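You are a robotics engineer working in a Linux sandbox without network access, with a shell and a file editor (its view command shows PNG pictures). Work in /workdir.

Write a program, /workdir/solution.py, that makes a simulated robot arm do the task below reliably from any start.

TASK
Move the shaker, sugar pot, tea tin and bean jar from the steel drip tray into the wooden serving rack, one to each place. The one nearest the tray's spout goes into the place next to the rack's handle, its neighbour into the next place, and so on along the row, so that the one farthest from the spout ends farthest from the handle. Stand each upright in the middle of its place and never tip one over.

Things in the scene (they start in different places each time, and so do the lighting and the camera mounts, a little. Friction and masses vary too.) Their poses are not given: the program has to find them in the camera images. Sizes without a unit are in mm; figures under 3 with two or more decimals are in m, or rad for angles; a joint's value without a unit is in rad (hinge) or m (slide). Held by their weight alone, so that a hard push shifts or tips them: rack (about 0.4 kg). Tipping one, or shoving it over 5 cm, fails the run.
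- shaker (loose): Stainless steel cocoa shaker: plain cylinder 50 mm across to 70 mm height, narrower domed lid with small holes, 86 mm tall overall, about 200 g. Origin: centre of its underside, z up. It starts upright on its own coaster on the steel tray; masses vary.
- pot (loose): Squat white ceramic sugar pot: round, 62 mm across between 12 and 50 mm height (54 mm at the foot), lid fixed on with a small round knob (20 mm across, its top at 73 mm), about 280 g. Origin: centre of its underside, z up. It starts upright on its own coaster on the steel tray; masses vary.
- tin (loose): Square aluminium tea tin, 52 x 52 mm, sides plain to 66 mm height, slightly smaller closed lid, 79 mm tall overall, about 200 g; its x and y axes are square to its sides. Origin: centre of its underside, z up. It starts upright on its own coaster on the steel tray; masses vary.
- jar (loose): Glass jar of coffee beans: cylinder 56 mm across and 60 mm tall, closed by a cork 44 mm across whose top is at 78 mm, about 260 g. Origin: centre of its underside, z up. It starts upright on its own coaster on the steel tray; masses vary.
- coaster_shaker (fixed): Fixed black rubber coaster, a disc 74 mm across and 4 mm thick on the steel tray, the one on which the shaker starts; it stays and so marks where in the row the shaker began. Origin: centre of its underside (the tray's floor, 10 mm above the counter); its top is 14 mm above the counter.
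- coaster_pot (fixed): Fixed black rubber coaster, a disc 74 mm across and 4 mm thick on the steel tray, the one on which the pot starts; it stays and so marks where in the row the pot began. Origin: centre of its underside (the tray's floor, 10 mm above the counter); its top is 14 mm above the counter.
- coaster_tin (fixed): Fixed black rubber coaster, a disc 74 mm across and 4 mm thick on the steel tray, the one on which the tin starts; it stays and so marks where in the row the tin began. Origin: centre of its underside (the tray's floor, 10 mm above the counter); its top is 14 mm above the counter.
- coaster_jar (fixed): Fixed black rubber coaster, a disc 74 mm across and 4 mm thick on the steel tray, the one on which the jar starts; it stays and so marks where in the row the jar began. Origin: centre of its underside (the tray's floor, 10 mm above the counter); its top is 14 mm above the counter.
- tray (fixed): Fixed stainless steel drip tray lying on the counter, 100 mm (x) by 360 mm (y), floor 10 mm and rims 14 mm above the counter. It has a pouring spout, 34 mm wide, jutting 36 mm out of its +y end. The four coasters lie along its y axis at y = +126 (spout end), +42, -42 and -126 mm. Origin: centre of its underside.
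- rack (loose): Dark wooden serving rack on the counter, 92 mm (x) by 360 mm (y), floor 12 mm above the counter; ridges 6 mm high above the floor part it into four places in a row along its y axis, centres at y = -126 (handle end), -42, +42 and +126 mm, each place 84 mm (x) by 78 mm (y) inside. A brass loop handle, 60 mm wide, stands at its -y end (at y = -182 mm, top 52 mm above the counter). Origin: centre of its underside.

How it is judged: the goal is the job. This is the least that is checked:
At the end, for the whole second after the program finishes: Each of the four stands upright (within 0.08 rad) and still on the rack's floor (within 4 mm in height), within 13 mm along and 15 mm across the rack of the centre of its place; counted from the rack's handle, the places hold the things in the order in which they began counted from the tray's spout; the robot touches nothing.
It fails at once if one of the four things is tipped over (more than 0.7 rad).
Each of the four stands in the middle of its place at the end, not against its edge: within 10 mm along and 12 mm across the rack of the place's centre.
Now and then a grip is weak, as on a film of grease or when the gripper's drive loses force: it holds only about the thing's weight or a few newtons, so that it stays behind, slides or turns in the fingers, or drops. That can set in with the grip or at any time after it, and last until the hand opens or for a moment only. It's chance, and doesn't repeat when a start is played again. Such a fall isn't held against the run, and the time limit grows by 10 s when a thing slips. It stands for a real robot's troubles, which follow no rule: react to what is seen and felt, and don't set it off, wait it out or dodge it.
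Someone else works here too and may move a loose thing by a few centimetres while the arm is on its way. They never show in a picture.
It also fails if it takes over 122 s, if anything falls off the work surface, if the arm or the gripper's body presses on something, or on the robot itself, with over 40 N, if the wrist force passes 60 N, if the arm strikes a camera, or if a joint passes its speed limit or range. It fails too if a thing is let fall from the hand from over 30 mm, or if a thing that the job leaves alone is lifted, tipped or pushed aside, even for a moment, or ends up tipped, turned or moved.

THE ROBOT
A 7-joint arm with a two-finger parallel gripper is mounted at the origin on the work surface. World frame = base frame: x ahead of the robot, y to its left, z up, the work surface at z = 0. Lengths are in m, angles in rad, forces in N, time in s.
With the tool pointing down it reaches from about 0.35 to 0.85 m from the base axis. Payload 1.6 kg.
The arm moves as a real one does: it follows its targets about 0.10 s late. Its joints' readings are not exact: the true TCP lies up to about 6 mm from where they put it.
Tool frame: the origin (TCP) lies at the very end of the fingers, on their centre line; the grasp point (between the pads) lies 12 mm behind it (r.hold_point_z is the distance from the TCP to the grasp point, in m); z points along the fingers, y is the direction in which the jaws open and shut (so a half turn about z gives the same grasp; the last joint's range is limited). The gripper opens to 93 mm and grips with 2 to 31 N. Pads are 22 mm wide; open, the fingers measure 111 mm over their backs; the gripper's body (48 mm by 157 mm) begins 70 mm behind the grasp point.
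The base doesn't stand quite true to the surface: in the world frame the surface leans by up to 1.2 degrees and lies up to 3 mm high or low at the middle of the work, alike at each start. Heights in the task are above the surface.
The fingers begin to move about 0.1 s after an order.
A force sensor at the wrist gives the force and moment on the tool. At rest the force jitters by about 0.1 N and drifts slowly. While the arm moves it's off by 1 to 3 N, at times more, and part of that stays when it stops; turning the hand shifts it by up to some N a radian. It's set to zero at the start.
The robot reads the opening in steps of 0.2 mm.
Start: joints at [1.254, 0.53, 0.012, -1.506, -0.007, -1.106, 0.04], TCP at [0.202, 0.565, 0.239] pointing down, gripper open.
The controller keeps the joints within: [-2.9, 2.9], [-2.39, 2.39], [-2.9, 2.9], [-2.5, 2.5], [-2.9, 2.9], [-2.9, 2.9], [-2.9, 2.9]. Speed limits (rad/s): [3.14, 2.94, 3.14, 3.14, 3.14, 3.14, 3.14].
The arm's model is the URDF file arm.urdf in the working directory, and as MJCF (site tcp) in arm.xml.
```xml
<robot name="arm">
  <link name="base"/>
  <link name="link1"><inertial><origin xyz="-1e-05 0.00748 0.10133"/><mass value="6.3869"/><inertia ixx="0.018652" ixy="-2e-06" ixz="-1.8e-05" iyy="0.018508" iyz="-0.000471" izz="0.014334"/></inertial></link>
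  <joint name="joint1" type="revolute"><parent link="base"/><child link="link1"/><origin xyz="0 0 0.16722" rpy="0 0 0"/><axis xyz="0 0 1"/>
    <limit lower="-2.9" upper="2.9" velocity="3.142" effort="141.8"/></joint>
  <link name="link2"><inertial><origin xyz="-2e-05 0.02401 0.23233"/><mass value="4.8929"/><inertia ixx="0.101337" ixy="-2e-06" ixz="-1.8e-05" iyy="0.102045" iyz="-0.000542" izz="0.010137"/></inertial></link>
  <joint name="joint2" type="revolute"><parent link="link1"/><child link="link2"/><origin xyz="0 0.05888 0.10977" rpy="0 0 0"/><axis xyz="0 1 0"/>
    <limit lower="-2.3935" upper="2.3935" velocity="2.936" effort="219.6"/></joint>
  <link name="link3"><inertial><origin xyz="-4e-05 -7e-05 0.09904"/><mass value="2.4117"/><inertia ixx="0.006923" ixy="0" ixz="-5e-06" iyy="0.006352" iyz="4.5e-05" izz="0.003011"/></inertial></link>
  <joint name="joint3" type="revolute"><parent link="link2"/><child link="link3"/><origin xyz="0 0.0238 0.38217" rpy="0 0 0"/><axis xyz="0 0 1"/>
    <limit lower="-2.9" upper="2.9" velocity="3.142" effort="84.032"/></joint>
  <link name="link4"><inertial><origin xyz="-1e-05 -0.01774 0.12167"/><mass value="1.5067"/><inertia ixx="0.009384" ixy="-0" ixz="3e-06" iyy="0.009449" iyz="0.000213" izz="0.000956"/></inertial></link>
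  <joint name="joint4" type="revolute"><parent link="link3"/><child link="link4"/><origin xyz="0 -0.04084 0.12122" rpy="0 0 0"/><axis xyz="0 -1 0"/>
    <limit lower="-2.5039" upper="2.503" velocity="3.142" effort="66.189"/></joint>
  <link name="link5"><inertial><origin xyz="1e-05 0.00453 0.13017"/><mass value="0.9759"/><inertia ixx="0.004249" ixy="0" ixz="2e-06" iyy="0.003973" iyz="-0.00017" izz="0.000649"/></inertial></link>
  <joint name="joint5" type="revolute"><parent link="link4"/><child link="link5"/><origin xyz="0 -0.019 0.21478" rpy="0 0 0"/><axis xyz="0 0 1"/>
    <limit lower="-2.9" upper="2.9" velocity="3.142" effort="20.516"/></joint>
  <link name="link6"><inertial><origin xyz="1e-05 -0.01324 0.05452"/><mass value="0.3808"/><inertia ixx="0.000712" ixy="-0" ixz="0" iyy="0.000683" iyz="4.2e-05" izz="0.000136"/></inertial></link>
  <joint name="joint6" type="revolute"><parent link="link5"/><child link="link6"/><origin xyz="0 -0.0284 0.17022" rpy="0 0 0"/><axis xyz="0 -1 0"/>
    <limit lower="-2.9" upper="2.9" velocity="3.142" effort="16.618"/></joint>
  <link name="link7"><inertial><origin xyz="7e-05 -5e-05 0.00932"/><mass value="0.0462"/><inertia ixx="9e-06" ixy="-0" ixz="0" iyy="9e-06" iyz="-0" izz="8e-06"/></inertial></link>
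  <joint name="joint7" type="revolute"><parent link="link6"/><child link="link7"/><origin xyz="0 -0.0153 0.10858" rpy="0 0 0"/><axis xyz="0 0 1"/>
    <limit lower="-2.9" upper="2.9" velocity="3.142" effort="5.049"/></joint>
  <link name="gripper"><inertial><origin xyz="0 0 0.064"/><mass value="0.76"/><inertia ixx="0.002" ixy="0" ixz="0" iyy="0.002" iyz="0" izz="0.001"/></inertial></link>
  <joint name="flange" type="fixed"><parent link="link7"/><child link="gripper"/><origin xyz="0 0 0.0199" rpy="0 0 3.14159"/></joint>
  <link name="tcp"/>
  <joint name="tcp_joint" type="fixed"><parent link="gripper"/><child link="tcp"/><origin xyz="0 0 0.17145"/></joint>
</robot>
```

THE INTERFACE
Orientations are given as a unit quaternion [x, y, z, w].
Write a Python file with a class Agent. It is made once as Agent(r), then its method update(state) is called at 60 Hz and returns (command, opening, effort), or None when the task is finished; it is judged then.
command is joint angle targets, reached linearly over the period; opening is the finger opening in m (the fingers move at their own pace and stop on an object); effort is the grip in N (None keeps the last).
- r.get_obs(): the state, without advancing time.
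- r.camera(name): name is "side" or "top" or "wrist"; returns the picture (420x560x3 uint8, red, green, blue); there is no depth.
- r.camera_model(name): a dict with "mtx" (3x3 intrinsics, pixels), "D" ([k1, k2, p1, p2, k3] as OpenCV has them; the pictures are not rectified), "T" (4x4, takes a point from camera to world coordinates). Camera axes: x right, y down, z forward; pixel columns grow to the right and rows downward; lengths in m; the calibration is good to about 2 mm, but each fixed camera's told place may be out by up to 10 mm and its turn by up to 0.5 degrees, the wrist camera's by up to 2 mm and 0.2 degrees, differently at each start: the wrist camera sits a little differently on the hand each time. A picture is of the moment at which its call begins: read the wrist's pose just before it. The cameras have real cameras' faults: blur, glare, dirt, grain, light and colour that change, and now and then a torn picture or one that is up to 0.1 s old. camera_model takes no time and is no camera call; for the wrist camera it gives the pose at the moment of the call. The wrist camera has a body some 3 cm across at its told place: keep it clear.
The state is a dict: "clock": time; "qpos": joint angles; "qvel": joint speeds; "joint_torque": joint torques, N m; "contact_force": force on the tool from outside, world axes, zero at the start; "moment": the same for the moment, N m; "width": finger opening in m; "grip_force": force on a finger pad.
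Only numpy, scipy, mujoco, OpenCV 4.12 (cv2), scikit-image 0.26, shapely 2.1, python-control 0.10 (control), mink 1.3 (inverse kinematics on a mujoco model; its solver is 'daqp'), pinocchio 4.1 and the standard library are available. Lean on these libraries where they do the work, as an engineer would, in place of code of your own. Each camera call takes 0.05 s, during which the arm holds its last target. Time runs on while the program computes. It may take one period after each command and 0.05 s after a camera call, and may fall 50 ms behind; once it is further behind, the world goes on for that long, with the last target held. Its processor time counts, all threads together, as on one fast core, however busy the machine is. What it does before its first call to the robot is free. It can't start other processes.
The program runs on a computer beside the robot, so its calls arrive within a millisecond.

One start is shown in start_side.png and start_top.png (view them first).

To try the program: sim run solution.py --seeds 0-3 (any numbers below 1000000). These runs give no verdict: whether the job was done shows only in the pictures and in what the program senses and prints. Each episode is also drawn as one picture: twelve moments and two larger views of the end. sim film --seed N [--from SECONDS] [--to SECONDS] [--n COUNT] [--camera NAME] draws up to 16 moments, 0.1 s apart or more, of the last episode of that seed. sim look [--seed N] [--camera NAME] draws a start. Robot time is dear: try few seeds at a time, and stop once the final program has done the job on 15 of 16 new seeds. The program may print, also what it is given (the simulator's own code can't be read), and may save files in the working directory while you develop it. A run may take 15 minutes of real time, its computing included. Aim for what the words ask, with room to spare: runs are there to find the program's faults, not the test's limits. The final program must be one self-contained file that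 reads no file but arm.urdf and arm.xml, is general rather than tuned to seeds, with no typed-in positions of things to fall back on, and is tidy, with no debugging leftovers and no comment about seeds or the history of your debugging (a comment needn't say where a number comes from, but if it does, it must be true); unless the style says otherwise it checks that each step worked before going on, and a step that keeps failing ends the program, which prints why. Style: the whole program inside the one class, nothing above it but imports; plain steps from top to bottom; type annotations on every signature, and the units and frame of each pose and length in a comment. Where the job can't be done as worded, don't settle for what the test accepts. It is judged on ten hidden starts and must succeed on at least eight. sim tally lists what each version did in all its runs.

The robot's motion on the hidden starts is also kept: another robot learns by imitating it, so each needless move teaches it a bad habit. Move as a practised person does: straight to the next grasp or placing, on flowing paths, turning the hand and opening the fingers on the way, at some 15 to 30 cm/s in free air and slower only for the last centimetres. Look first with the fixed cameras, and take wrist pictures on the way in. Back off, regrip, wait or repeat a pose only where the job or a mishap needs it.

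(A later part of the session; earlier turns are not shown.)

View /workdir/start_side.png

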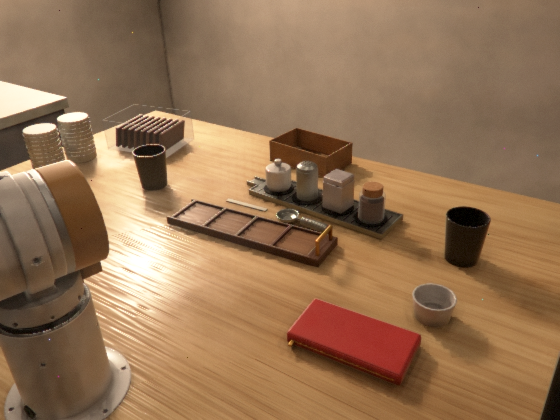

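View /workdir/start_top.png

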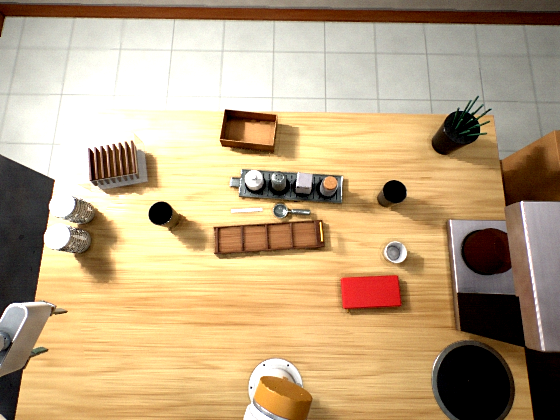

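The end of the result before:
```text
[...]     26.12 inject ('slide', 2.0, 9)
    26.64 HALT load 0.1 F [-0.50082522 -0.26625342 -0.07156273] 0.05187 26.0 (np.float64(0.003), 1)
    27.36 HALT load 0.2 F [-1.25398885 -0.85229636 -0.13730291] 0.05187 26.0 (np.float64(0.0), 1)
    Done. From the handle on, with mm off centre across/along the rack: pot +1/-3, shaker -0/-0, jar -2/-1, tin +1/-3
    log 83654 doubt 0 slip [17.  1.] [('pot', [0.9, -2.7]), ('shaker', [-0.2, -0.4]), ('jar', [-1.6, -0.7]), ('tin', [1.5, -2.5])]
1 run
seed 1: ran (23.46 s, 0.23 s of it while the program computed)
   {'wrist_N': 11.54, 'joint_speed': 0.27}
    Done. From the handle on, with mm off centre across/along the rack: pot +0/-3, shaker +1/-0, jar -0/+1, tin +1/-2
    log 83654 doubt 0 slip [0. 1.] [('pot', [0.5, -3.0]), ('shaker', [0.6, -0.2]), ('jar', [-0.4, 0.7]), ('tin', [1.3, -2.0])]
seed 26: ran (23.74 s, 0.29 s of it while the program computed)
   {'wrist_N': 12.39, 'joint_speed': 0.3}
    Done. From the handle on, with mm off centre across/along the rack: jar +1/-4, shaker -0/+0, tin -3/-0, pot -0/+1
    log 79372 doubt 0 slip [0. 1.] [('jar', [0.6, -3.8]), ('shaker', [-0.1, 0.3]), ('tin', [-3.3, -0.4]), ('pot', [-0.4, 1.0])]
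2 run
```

```bash
cd /workdir && cat solution.py; sim tally
```

```text
from collections import deque
from collections.abc import Generator, Sequence
from types import SimpleNamespace
from typing import Any

import cv2
import mink
import mujoco
import numpy as np


class Agent:
    """Moves four things from the drip tray into the serving rack, spout end to handle end.

    Lengths are in m, angles in rad, forces in N, times in s. A "pose" is [x, y, z, yaw] in the
    world frame: for a thing, the tray or the rack it is the centre of the underside; for the hand,
    which always points down, it is the TCP and the heading of the tool's x axis. "Own frame" is
    the frame that such a pose defines, z up. Steps are generators that yield once a period.

    The hand does not chase its goal directly: a "lead" pose runs there at an even speed and the
    hand follows the lead's smoothed trail, so that one move flows into the next.
    """

    PERIOD = 1 / 60  # s
    ROW = (-0.126, -0.042, 0.042, 0.126)  # m, y of the coasters and of the places, own frame
    PITCH = 0.084  # m from one place to the next
    COASTER_TOP = 0.014  # m above the counter
    RACK_FLOOR = 0.012  # m above the counter
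    RIDGE_TOP = 0.018  # m above the counter
    # Outline of each thing from foot to top: (half width, height) in m, own frame.
    PROFILE = {
        "shaker": ((0.025, 0.0), (0.025, 0.070), (0.022, 0.079), (0.015, 0.086)),
        "pot": ((0.027, 0.0), (0.031, 0.012), (0.031, 0.050), (0.010, 0.073)),
        "tin": ((0.026, 0.0), (0.026, 0.066), (0.0225, 0.079)),
        "jar": ((0.028, 0.0), (0.028, 0.060), (0.022, 0.078)),
    }
    GRASP_HEIGHT = {"shaker": 0.047, "pot": 0.036, "tin": 0.045, "jar": 0.042}  # m, own frame
    TURN = {"shaker": np.pi / 6, "pot": 0.0, "tin": np.pi / 4, "jar": 0.0}  # rad, yaw to search
    # Weights on log(red, green, blue) in which a model's inside is brighter than its outside.
    CONTRAST = {
        ("wrist", "rack"): (2.4, 0.0, -2.05), ("top", "rack"): (1.0, 0.0, 0.0),
        ("side", "rack"): (1.0, 0.0, 0.0), ("wrist", "tray"): (-1.0, 0.0, 1.0),
        ("top", "tray"): (-1.0, 0.0, 0.6), ("side", "tray"): (-1.0, 0.0, 0.7),
        ("wrist", "jar"): (1.0, 0.0, -0.9), ("wrist", "pot"): (0.0, 0.0, 1.0),
    }
    # Usual edge scores of each model in a wrist picture: on the wrong thing, on the right thing.
    SCORES = {"shaker": (0.28, 0.65), "pot": (0.5, 0.85), "tin": (0.46, 0.8), "jar": (0.36, 0.9)}

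    HOVER = 0.130  # m, TCP above the counter when the empty hand passes over the things
    CARRY = 0.036  # m, underside of a carried thing above the counter
    FREE_SPEED = 0.27  # m/s
    CARRY_SPEED = 0.21  # m/s
    NEAR_SPEED = 0.14  # m/s
    TOUCH_SPEED = 0.020  # m/s
    GRIP = 26.0  # N
    LIGHT_GRIP = 7.0  # N, for the touch on the rack: the pads give before anything is knocked
    FULL_OPENING = 0.093  # m
    LOOK_EVERY = 0.2  # s
    TOLERANCE = np.array([0.009, 0.008])  # m, across and along the rack, from a place's centre
    TRIES = 5
    TIME_LIMIT = 118.0  # s

    def __init__(self, r: Any) -> None:
        cv2.setNumThreads(1)
        self.r = r
        model = mujoco.MjModel.from_xml_path("arm.xml")
        self.measured = mink.Configuration(model)
        self.commanded = mink.Configuration(model)
        self.tcp_task = mink.FrameTask("tcp", "site", position_cost=1.0, orientation_cost=0.5)
        self.elbow_task = mink.PostureTask(model, cost=np.array([0, 0, 0.05, 0, 0, 0, 0]))
        self.elbow_task.set_target(np.zeros(model.nq))
        self.limits = [mink.ConfigurationLimit(model)]
        self.window = np.hanning(26)[1:-1] / np.hanning(26).sum()
        self.lenses: dict[str, tuple] = {}
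        self.history: deque = deque(maxlen=30)  # (time, hand pose, force in world axes)
        self.pad_forces: deque = deque(maxlen=6)  # N, the latest readings
        self.opening, self.effort = self.FULL_OPENING, self.GRIP  # m, N
        self.obstacles: list[np.ndarray] = []  # poses that the hand steers round
        self.speed = self.FREE_SPEED  # m/s
        self.about_to_look = False
        self.looked_at = 0.0  # s
        self.tare = np.zeros(3)  # N, world axes: the reading with an empty hand
        self.steps = self.job()

    def update(self, state: dict) -> tuple[np.ndarray, float, float] | None:
        self.sense(state)
        try:
            if self.now > self.TIME_LIMIT:
                raise RuntimeError("the time is up")
            next(self.steps)
        except StopIteration:
            return None
        except RuntimeError as reason:
            print(f"Stopped at {self.now:.1f} s: {reason}")
            return None
        return self.joint_targets(), self.opening, self.effort

    # ------------------------------------------------------------------ the job

    def job(self) -> Generator[None, None, None]:
        self.commanded.update(self.state["qpos"])
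        self.halt()
        yield from self.survey()
        for thing in self.things:
            yield from self.transfer(thing)
        for thing in (yield from self.find_strays()):
            print(f"{self.now:.1f} s: the {thing.kind} seems to have left its place")
            thing.placed = False
            yield from self.transfer(thing)
        while np.linalg.norm(self.hand[:3] - self.goal[:3]) > 0.003:
            yield
        print("Done. From the handle on, with mm off centre across/along the rack: " + ", ".join(
            f"{t.kind} {1000 * t.offset[0]:+.0f}/{1000 * t.offset[1]:+.0f}" for t in self.things))

    def survey(self) -> Generator[None, None, None]:
        """Finds the tray and the rack with the fixed cameras."""
        for _ in range(self.TRIES):
            top = yield from self.look("top")
            side = yield from self.look("side")
            if self.read_scene((top, side)):
                return
        raise RuntimeError("the tray and the rack were not found by the fixed cameras")

    def transfer(self, thing: SimpleNamespace) -> Generator[None, None, None]:
        """Brings one thing to its place, taking it up again after a mishap."""
        in_fingers = False
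        for _ in range(self.TRIES):
            reached = in_fingers or (yield from self.reach(thing))
            if thing.placed:
                return
            in_fingers = put = False
            if not reached:
                trouble = "was in the way of the fingers"
            elif not (yield from self.grip(thing)):
                trouble = "was not gripped firmly"
                in_fingers = thing.known and (yield from self.slide_down(thing))
            elif not (put := (yield from self.carry(thing)) and (yield from self.set_down(thing))):
                trouble = "slipped"
                in_fingers = yield from self.slide_down(thing)
            else:
                trouble = "was not seen in the middle of its place"
            if not in_fingers:
                yield from self.let_go(thing, put)
                if thing.placed:
                    return
            print(f"{self.now:.1f} s: the {thing.kind} {trouble}")
        raise RuntimeError(f"after {self.TRIES} tries the {thing.kind} {trouble}")

    def reach(self, thing: SimpleNamespace) -> Generator[None, None, bool]:
        """Flies over the thing and comes down round it, correcting the aim by wrist pictures."""
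        self.opening = self.FULL_OPENING
        sure = descending = False
        misses = 0
        while True:
            grasp = self.grasp_pose(thing)
            hover = self.rack[2] + self.HOVER  # m, world z
            aside = np.linalg.norm(grasp[:2] - self.lead[:2])  # m
            descending = aside < 0.012 if descending else sure and aside < 0.004
            if descending:
                self.head_for(grasp, self.NEAR_SPEED)
            elif self.lead[2] < hover - 0.012:
                self.head_for(self.at_height(self.lead, hover), self.FREE_SPEED)
            else:
                speed = self.FREE_SPEED if sure or aside > 0.05 else self.NEAR_SPEED  # m/s
                self.head_for(self.at_height(grasp, hover), speed)
            away, above = np.linalg.norm(self.hand[:2] - grasp[:2]), self.hand[2] - grasp[2]  # m
            if descending and above < 0.006:
                return True
            if descending and self.mean_force(0.04)[2] - self.mean_force(0.5)[2] > 5.0:
                self.halt()
                return False
            if self.look_due() and away < 0.14 and above > 0.02:
                picture = yield from self.look("wrist")
                if not self.registered and thing is self.things[0]:
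                    self.register(picture)
                if not thing.known:
                    yield from self.identify(picture, thing)
                sure = thing.known and self.track_thing(picture, thing, 0.045 + 0.004 * misses)
                misses = 0 if sure else misses + (away < 0.02)
                if misses > 15:
                    raise RuntimeError(f"the {thing.kind} is not to be seen standing upright")
                if sure and thing.released and self.check_place(picture, thing):
                    return True
            else:
                yield

    def grip(self, thing: SimpleNamespace) -> Generator[None, None, bool]:
        """Closes the fingers; true if they press firmly at the thing's width."""
        self.opening, self.effort = self.width_of(thing) - 0.012, self.GRIP
        began, widths = self.now, deque(maxlen=3)
        while self.now - began < 1.5:
            yield
            widths.append(self.state["width"])
            if len(widths) == 1 or widths[-1] > self.width_of(thing) + 0.008:  # still empty, at rest
                self.tare = self.mean_force(0.1)
            if (self.firm() or self.now - began > 0.6) and np.ptp(widths) < 0.0005:
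                break
        thing.released = False
        thing.gripped_width = self.state["width"]  # m
        thing.in_hand = self.relative(self.hand, thing.pose) * (1, 0, 1, 1)  # pose, hand's own frame
        thing.level = self.rack[2]  # m, world z of the counter as it was known at the grip
        thing.slid, thing.lid = 0.0, None  # m down the fingers, and how its top looks in the hand
        thing.lid_seen, thing.stops = False, 0
        if abs(thing.gripped_width - self.width_of(thing)) > 0.004:  # it may be another kind
            thing.known, thing.likeness = False, dict.fromkeys(self.PROFILE, 0.0)
        return thing.known and self.firm()

    def carry(self, thing: SimpleNamespace) -> Generator[None, None, bool]:
        """Lifts the thing a little and takes it low, round the others, to above its place."""
        start = self.hand.copy()  # pose, world frame
        self.head_for(self.at_height(self.lead, self.release_pose(thing, self.CARRY)[2]),
                      self.NEAR_SPEED)
        if lifting := thing.lid is None:
            yield from self.wait(0.08)
            self.track_slip((yield from self.look("wrist")), thing)
            while self.hand[2] - start[2] < (0.003 if self.load() > 1.2 else 0.010):
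                yield
        sure, misses = False, 0
        while True:
            above = self.release_pose(thing, self.CARRY)
            if self.lead[2] < above[2] - 0.006:
                self.head_for(self.at_height(self.lead, above[2]), self.NEAR_SPEED)
            else:
                others = [t.pose for t in self.things if t is not thing]
                self.head_for(above, self.CARRY_SPEED, others)
            thing.pose = self.held_pose(thing, self.hand)
            if np.linalg.norm(self.hand[:2] - start[:2]) < 0.015 and (
                    thing.slid > 0.005 or lifting and not self.firm()):
                return False
            if self.grip_troubled(thing):
                if not (yield from self.still_held(thing)):
                    return False
            elif sure and np.linalg.norm(above[:2] - self.lead[:2]) < 0.002:
                return True
            elif self.look_due():
                picture = yield from self.look("wrist")
                if not self.track_slip(picture, thing) and not (yield from self.still_held(thing)):
                    return False
                away = np.linalg.norm(above[:2] - self.hand[:2])  # m
                sure = (yield from self.track_rack(picture)) and away < 0.12
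                misses = 0 if sure else misses + (away < 0.01)
                if misses > 15:
                    raise RuntimeError("the rack is not to be seen under the hand")
            else:
                yield

    def still_held(self, thing: SimpleNamespace) -> Generator[None, None, bool]:
        """Stops after a sign of slipping; true if the thing still hangs well in the fingers."""
        self.halt()
        yield from self.wait(0.35)
        self.track_slip((yield from self.look("wrist")), thing)
        thing.pose = self.held_pose(thing, self.hand)
        thing.gripped_width = self.state["width"]
        thing.stops += 1
        if abs(thing.gripped_width - self.width_of(thing)) > 0.004 or thing.slid > 0.022:
            return False
        if thing.lid_seen and thing.slid < 0.006 and -1.0 < self.load() < 1.5:
            self.tare[2] += 1.5 - self.load()  # it is seen to hang, so the force zero has drifted
        return self.load() > 1.0 and thing.stops < self.TRIES

    def set_down(self, thing: SimpleNamespace) -> Generator[None, None, bool]:
        """Lowers the thing into its place until the wrist feels the rack take its weight."""
        hanging = self.mean_force(0.4)[2]  # N, world z
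        while True:
            floor = self.release_pose(thing, self.RACK_FLOOR)
            gap = self.hand[2] - floor[2]  # m
            moved = np.linalg.norm(floor[:2] - self.lead[:2]) > 0.010  # the rack, by over 0.010 m
            self.effort = self.LIGHT_GRIP if gap < 0.014 and not moved else self.GRIP
            if moved:
                if not (yield from self.carry(thing)):
                    return False
            elif self.lead[2] > floor[2] + 0.0071:
                self.head_for(self.at_height(floor, floor[2] + 0.007), 0.7 * self.NEAR_SPEED)
            else:
                self.head_for(self.at_height(floor, floor[2] - 0.030), self.TOUCH_SPEED)
            thing.pose = self.held_pose(thing, self.hand)
            if gap > 0.014:
                hanging = self.mean_force(0.4)[2]
                if self.grip_troubled(thing) and not (yield from self.still_held(thing)):
                    return False
            elif self.mean_force(0.03)[2] > max(hanging + 1.8, self.tare[2] - 0.3) or gap < -0.020:
                self.halt()
                return True
            if self.look_due() and gap > 0.014:
                picture = yield from self.look("wrist")
                self.track_slip(picture, thing)
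                yield from self.track_rack(picture)
            else:
                yield

    def slide_down(self, thing: SimpleNamespace) -> Generator[None, None, bool]:
        """Rests a badly held thing on what is below and runs the fingers down it for a new grip."""
< truncated lines 293-706 >
..."rack": 1.0 * ((x < 0.050) & (y < 0.182) & ~floors)}
            for kind, pattern in patterns.items():
                pattern = np.float32(pattern - pattern[frame > 0].mean()) * frame
                total = 0.0
                for layer in layers[kind]:
                    mean, square = (cv2.matchTemplate(a, frame / frame.sum(), cv2.TM_CCORR)
                                    for a in (layer, layer * layer))
                    match = cv2.matchTemplate(layer, pattern / np.linalg.norm(pattern), cv2.TM_CCORR)
                    match /= np.sqrt((np.maximum(square - mean**2, 0.0) + 0.003) * frame.sum())
                    total = total + cv2.dilate(match, slack) + 0.2 * match
                _, score, _, (column, row) = cv2.minMaxLoc(total)
                if score > best[kind][0]:
                    best[kind] = score, np.array([xs[row + half], ys[column + half], 0.0, yaw])
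        return best["tray"][1], best["rack"][1]

    def fit(self, picture: SimpleNamespace, kind: str, guess: np.ndarray, reach: float, turn: float,
            rise: float, bodies: Sequence[np.ndarray] = ()) -> tuple[np.ndarray, float]:
        """The pose at which a model's edges best match the picture, and a score up to 1.

        Searches `reach` m sideways and `turn` rad in yaw from the pose `guess`, then refines with a
        height prior of `rise` m. What lies behind `bodies` (corners in m, world frame) is left out.
        """
        clear = picture.clear.copy()
        for body in bodies:
            self.blank(picture, clear, body)
        contrast = self.CONTRAST.get((picture.camera, kind))
        if contrast:
            dx, dy = (cv2.transform(d, np.float32([contrast])) for d in (picture.dx, picture.dy))
            scale = clear / np.sqrt(dx * dx + dy * dy + picture.faint**2)
            field = cv2.merge([dx * scale, dy * scale, np.float32(clear)])
        else:  # the sign of the edges is unknown: compare doubled angles
            dx, dy = picture.dx, picture.dy
            xx, yy, xy = (cv2.transform(d, np.full((1, 3), 1 / 3)) for d in (dx * dx, dy * dy, dx * dy))
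            scale = clear / (xx + yy + picture.faint**2)
            field = cv2.merge([(xx - yy) * scale, 2 * xy * scale, np.float32(clear)])
        long = kind in ("tray", "rack")

        def scores(pose: np.ndarray, shifts: np.ndarray) -> np.ndarray:
            points, _, normals = self.edges_in(picture, kind, pose)
            if not contrast:
                normals = np.stack([normals[:, 0]**2 - normals[:, 1]**2, 2 * normals.prod(axis=1)], 1)
            rays = np.float32(points @ picture.matrix[:, :3].T + picture.matrix[:, 3])
            moves = np.float32(shifts @ picture.matrix[:, :3].T)
            u, v, depth = (moves[:, k, None] + rays[:, k] for k in range(3))
            found = cv2.remap(field, u / depth, v / depth, cv2.INTER_NEAREST)
            agreement = found[..., 0] @ normals[:, 0] + found[..., 1] @ normals[:, 1]
            fewest = (0.12 if long else 0.7) * len(points)  # points that must be in clear view
            return agreement / np.maximum(found[..., 2].sum(axis=1), fewest)

        sideways = self.steps_within(reach, 0.002)
        shifts = np.stack(np.meshgrid(sideways, sideways, 0.0), axis=-1)
        shifts = shifts[np.hypot(shifts[..., 0], shifts[..., 1]) <= reach + 1e-6]  # m, world axes
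        remoteness = (3.0 if kind == "rack" else 1.5) * np.linalg.norm(shifts, axis=1)
        pivot = self.lookout(picture, guess) if long else guess
        best, pose = -np.inf, guess
        for angle in self.steps_within(turn, 0.033 if long else 0.17):
            turned = self.compose(pivot + (0, 0, 0, angle), self.relative(pivot, guess))
            rating = scores(turned, shifts) - remoteness
            if rating.max() > best:
                best, pose = rating.max(), turned + (*shifts[rating.argmax()], 0.0)

        anchor = pose.copy()
        prior = np.diag(np.array([0.02, 0.02, max(rise, 1e-4), 0.2 if turn else 1e-4]) ** -2.0)
        for radius in (4, 3, 3, 2, 2):  # pixels
            points, pixels, normals = self.edges_in(picture, kind, pose)
            offsets = np.arange(-radius, radius + 0.1, 0.5, dtype=np.float32)
            across = pixels[:, None] + offsets[:, None] * normals[:, None]
            slope = sum(np.atleast_3d(cv2.remap(d, across, None, cv2.INTER_LINEAR))
                        * normals[:, k, None, None] for k, d in enumerate((dx, dy)))
            slope = slope[..., 0].clip(0) if contrast else np.sqrt((slope**2).mean(axis=2))
            error, peak = offsets[slope.argmax(axis=1)], slope.max(axis=1)
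            weight = cv2.remap(clear, pixels[None], None, cv2.INTER_NEAREST)[0] * (abs(error) < radius)
            weight = weight * peak**2 / (peak**2 + picture.faint**2) / (1 + (2 * error / radius)**2) / 4
            moves = [*np.eye(3), np.cross((0, 0, 1), points - pose[:3])]
            jacobian = np.stack([((self.project(picture, points + 1e-3 * move) - pixels) * normals)
                                 .sum(axis=1) / 1e-3 for move in moves], axis=1)
            pose = pose + np.linalg.solve(jacobian.T @ (weight[:, None] * jacobian) + prior,
                                          jacobian.T @ (weight * error) + prior @ (anchor - pose))
        return pose, float(scores(pose, np.zeros((1, 3)))[0])

    def lookout(self, picture: SimpleNamespace, pose: np.ndarray) -> np.ndarray:
        """The pose, on the axis of the tray or the rack at `pose`, that the picture is centred on."""
        along = self.relative(pose, picture.hand)[1] if picture.camera == "wrist" else 0.0  # m
        return self.compose(pose, (0.0, np.clip(along, -0.18, 0.18), 0.0, 0.0))

    # ------------------------------------------------------------------ models

    def edges_in(self, picture: SimpleNamespace, kind: str, pose: np.ndarray
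                 ) -> tuple[np.ndarray, np.ndarray, np.ndarray]:
        """A model's edge points (m, world frame), their pixels and their inward image normals."""
        eye = self.relative(pose, np.append(picture.eye, 0.0))[:3]  # m, own frame
        wrist = picture.camera == "wrist"
        if kind == "rack":
            edges = [edge for y in self.ROW
                     for edge in self.rim(eye, 0.042, y - 0.039, y + 0.039, self.RACK_FLOOR,
                                          self.RIDGE_TOP, (8, 10))]
            if not wrist:  # the outer sides too, which are darker inside than out
                outer = self.rim(eye, 0.046, -0.18, 0.18, self.RIDGE_TOP, 0.0, (24, 8))[:3]
                edges += [(points, -tangents) for points, tangents in outer]
        elif kind == "tray":
            edges = self.rim(eye, 0.05, -0.18, 0.18, self.COASTER_TOP, 0.007, (30, 16))
            if wrist:
                edges += self.rim(eye, 0.017, 0.18, 0.216, self.COASTER_TOP, 0.006, (6, 8))[:3]
        elif not wrist:
            edges = [self.outline(picture, pose, self.solid(kind, self.PROFILE[kind]), 48)]
        elif kind == "jar":
            edges = [self.outline(picture, pose, self.solid(kind, ((0.022, 0.064), (0.022, 0.078))), 64)]
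        elif kind == "pot":
            edges = [self.outline(picture, pose, self.solid(kind, self.PROFILE[kind][1:3]), 64),
                     self.ring(0.010, 0.067, 14)]
        elif kind == "tin":
            edges = []
            for turn in map(self.rotation, np.arange(4) * np.pi / 2):
                facing = (eye @ turn)[0] > 0.04  # then the lid's rounded rim shows as two edges
                for x, z in ((0.020, 0.079), (0.0235, 0.076)) if facing else ((0.0225, 0.079),):
                    edges.append(self.line(turn @ (x, -0.021, z), turn @ (x, 0.021, z), 16 - 6 * facing))
        else:
            holes = [np.zeros(3), *self.ring(0.009, 0.0, 6)[0]]
            points, tangents = self.ring(0.0018, 0.086, 6)
            edges = [(points + hole, tangents) for hole in holes] + [self.ring(0.015, 0.086, 24)]
            edges.append(self.outline(picture, pose, self.solid(kind, self.PROFILE[kind][1:]), 24))
        points, tangents = (np.vstack(part) for part in zip(*edges))
        pixels = self.project(picture, self.place_points(pose, points))
        along = self.project(picture, self.place_points(pose, points + 1e-3 * tangents)) - pixels
        normals = along[:, ::-1] * np.float32([1, -1]) / (np.linalg.norm(along, axis=1)[:, None] + 1e-6)
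        return self.place_points(pose, points), pixels, normals

    def rim(self, eye: np.ndarray, half: float, low: float, high: float, from_inside: float,
            from_outside: float, counts: tuple[int, int]) -> list[tuple[np.ndarray, np.ndarray]]:
        """Sides of the rectangle |x| < half, low < y < high (m, own frame), anticlockwise.

        A side shows at the height `from_inside` if `eye` is on its inner side, else `from_outside`.
        """
        corners = np.array([(half, low), (half, high), (-half, high), (-half, low), (half, low)])
        inside = (eye[0] < half, eye[1] < high, eye[0] > -half, eye[1] > low)
        heights = np.where(inside, from_inside, from_outside)
        return [self.line((*corners[k], z), (*corners[k + 1], z), counts[k % 2])
                for k, z in enumerate(heights)]

    def outline(self, picture: SimpleNamespace, pose: np.ndarray, solid: np.ndarray, count: int
                ) -> tuple[np.ndarray, np.ndarray]:
        """Points and tangents (m, own frame) round the silhouette of a convex solid."""
        pixels = self.project(picture, self.place_points(pose, solid))
        loop = cv2.convexHull(pixels, clockwise=True, returnPoints=False)[:, 0]
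        loop = np.append(loop, loop[0])
        run = np.append(0.0, np.cumsum(np.linalg.norm(np.diff(pixels[loop], axis=0), axis=1)))
        index = np.interp((np.arange(count) + 0.5) / count * run[-1], run, np.arange(len(loop)))
        start = index.astype(int).clip(max=len(loop) - 2)
        sides = np.diff(solid[loop], axis=0)[start]
        points = solid[loop[start]] + (index - start)[:, None] * sides
        return points, sides / np.linalg.norm(sides, axis=1)[:, None]

    def solid(self, kind: str, profile: Sequence[tuple[float, float]]) -> np.ndarray:
        """Corners (m, own frame) of a round or square body with the given profile."""
        if kind == "tin":
            return np.vstack([self.box((-half, half), (-half, half), (z,)) for half, z in profile])
        return np.vstack([self.ring(half, z, 32)[0] for half, z in profile])

    def bodies(self) -> list[np.ndarray]:
        """Corners (m, world frame) of each thing, with a margin."""
        return [self.place_points(t.pose, self.solid(t.kind, np.add(self.PROFILE[t.kind], (0.003, 0))))
                for t in self.things]

    # ------------------------------------------------------------------ geometry

    @staticmethod
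    def ring(radius: float, z: float, count: int) -> tuple[np.ndarray, np.ndarray]:
        """Points and tangents (m, own frame) anticlockwise round a level circle."""
        angles = np.arange(count) * 2 * np.pi / count
        cos, sin, zero = np.cos(angles), np.sin(angles), np.zeros(count)
        return np.stack([radius * cos, radius * sin, zero + z], 1), np.stack([-sin, cos, zero], 1)

    @staticmethod
    def line(start: Sequence[float], end: Sequence[float], count: int) -> tuple[np.ndarray, np.ndarray]:
        """Points and tangents (m, frame of the arguments) along a line, short of its ends."""
        way = np.subtract(end, start)
        points = start + np.outer(np.linspace(0.08, 0.92, count), way)
        return points, np.tile(way / np.linalg.norm(way), (count, 1))

    @staticmethod
    def box(xs: Sequence[float], ys: Sequence[float], zs: Sequence[float]) -> np.ndarray:
        return np.array([(x, y, z) for x in xs for y in ys for z in zs])

    @staticmethod
    def steps_within(limit: float, step: float) -> np.ndarray:
        return np.arange(-round(limit / step), round(limit / step) + 1) * step

    @staticmethod
    def nearest(angle: float, reference: float, period: float) -> float:
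        """The angle, give or take whole periods, that is nearest to `reference`."""
        return angle - period * round((angle - reference) / period)

    @staticmethod
    def rotation(yaw: float) -> np.ndarray:
        cos, sin = np.cos(yaw), np.sin(yaw)
        return np.array([[cos, -sin, 0.0], [sin, cos, 0.0], [0.0, 0.0, 1.0]])

    @staticmethod
    def at_height(pose: np.ndarray, z: float) -> np.ndarray:
        return np.array([pose[0], pose[1], z, pose[3]])  # z in m, world frame

    def place_points(self, pose: np.ndarray, points: np.ndarray | Sequence[float]) -> np.ndarray:
        """Takes points (m) from the own frame of `pose` to the world frame."""
        return np.asarray(points) @ self.rotation(pose[3]).T + pose[:3]

    def compose(self, frame: np.ndarray, local: np.ndarray | Sequence[float]) -> np.ndarray:
        """Takes the pose `local` from the own frame of `frame` to the world frame."""
        return np.append(self.place_points(frame, local[:3]), frame[3] + local[3])

    def relative(self, frame: np.ndarray, pose: np.ndarray) -> np.ndarray:
        """Takes `pose` from the world frame to the own frame of `frame`."""
        return np.append((pose[:3] - frame[:3]) @ self.rotation(frame[3]), pose[3] - frame[3])
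versions 1-3: 30 runs
version 4, dev/run.py: 1 runs, on seeds 0; peak wrist force 14 N, highest fall 8 mm, largest shift of a thing to be left alone 0 mm
version 5, dev/run.py: 4 runs, on seeds 0-3; peak wrist force 44 N, highest fall 0 mm, largest shift of a thing to be left alone 0 mm
version 6, dev/run.py: 5 runs, on seeds 1,4,9,11,18; peak wrist force 13 N, highest fall 0 mm, largest shift of a thing to be left alone 0 mm
version 7, dev/run.py: 8 runs, on seeds 24-31; peak wrist force 14 N, highest fall 0 mm, largest shift of a thing to be left alone 0 mm
version 8, dev/run.py: 1 runs, on seeds 0; peak wrist force 28 N, highest fall 18 mm, largest shift of a thing to be left alone 0 mm
version 9, dev/run.py: 1 runs, on seeds 2; peak wrist force 14 N, highest fall 13 mm, largest shift of a thing to be left alone 37 mm
version 10, dev/run.py: 1 runs, on seeds 2; peak wrist force 10 N, highest fall 10 mm, largest shift of a thing to be left alone 18 mm
version 11, dev/run.py: 1 runs, on seeds 25; peak wrist force 7 N, highest fall 1 mm, largest shift of a thing to be left alone 34 mm
version 12, dev/run.py: 3 runs, on seeds 29-31; peak wrist force 12 N, highest fall 11 mm, largest shift of a thing to be left alone 0 mm
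version 13, dev/run.py: 6 runs, on seeds 1,26,29,31-33; peak wrist force 12 N, highest fall 0 mm, largest shift of a thing to be left alone 0 mm
version 14, dev/run.py: 1 runs, on seeds 1; peak wrist force 12 N, highest fall 14 mm, largest shift of a thing to be left alone 0 mm
version 15, dev/run.py: 2 runs, on seeds 1,26; peak wrist force 12 N, highest fall 0 mm, largest shift of a thing to be left alone 0 mm
The program as it stands hasn't run.
```

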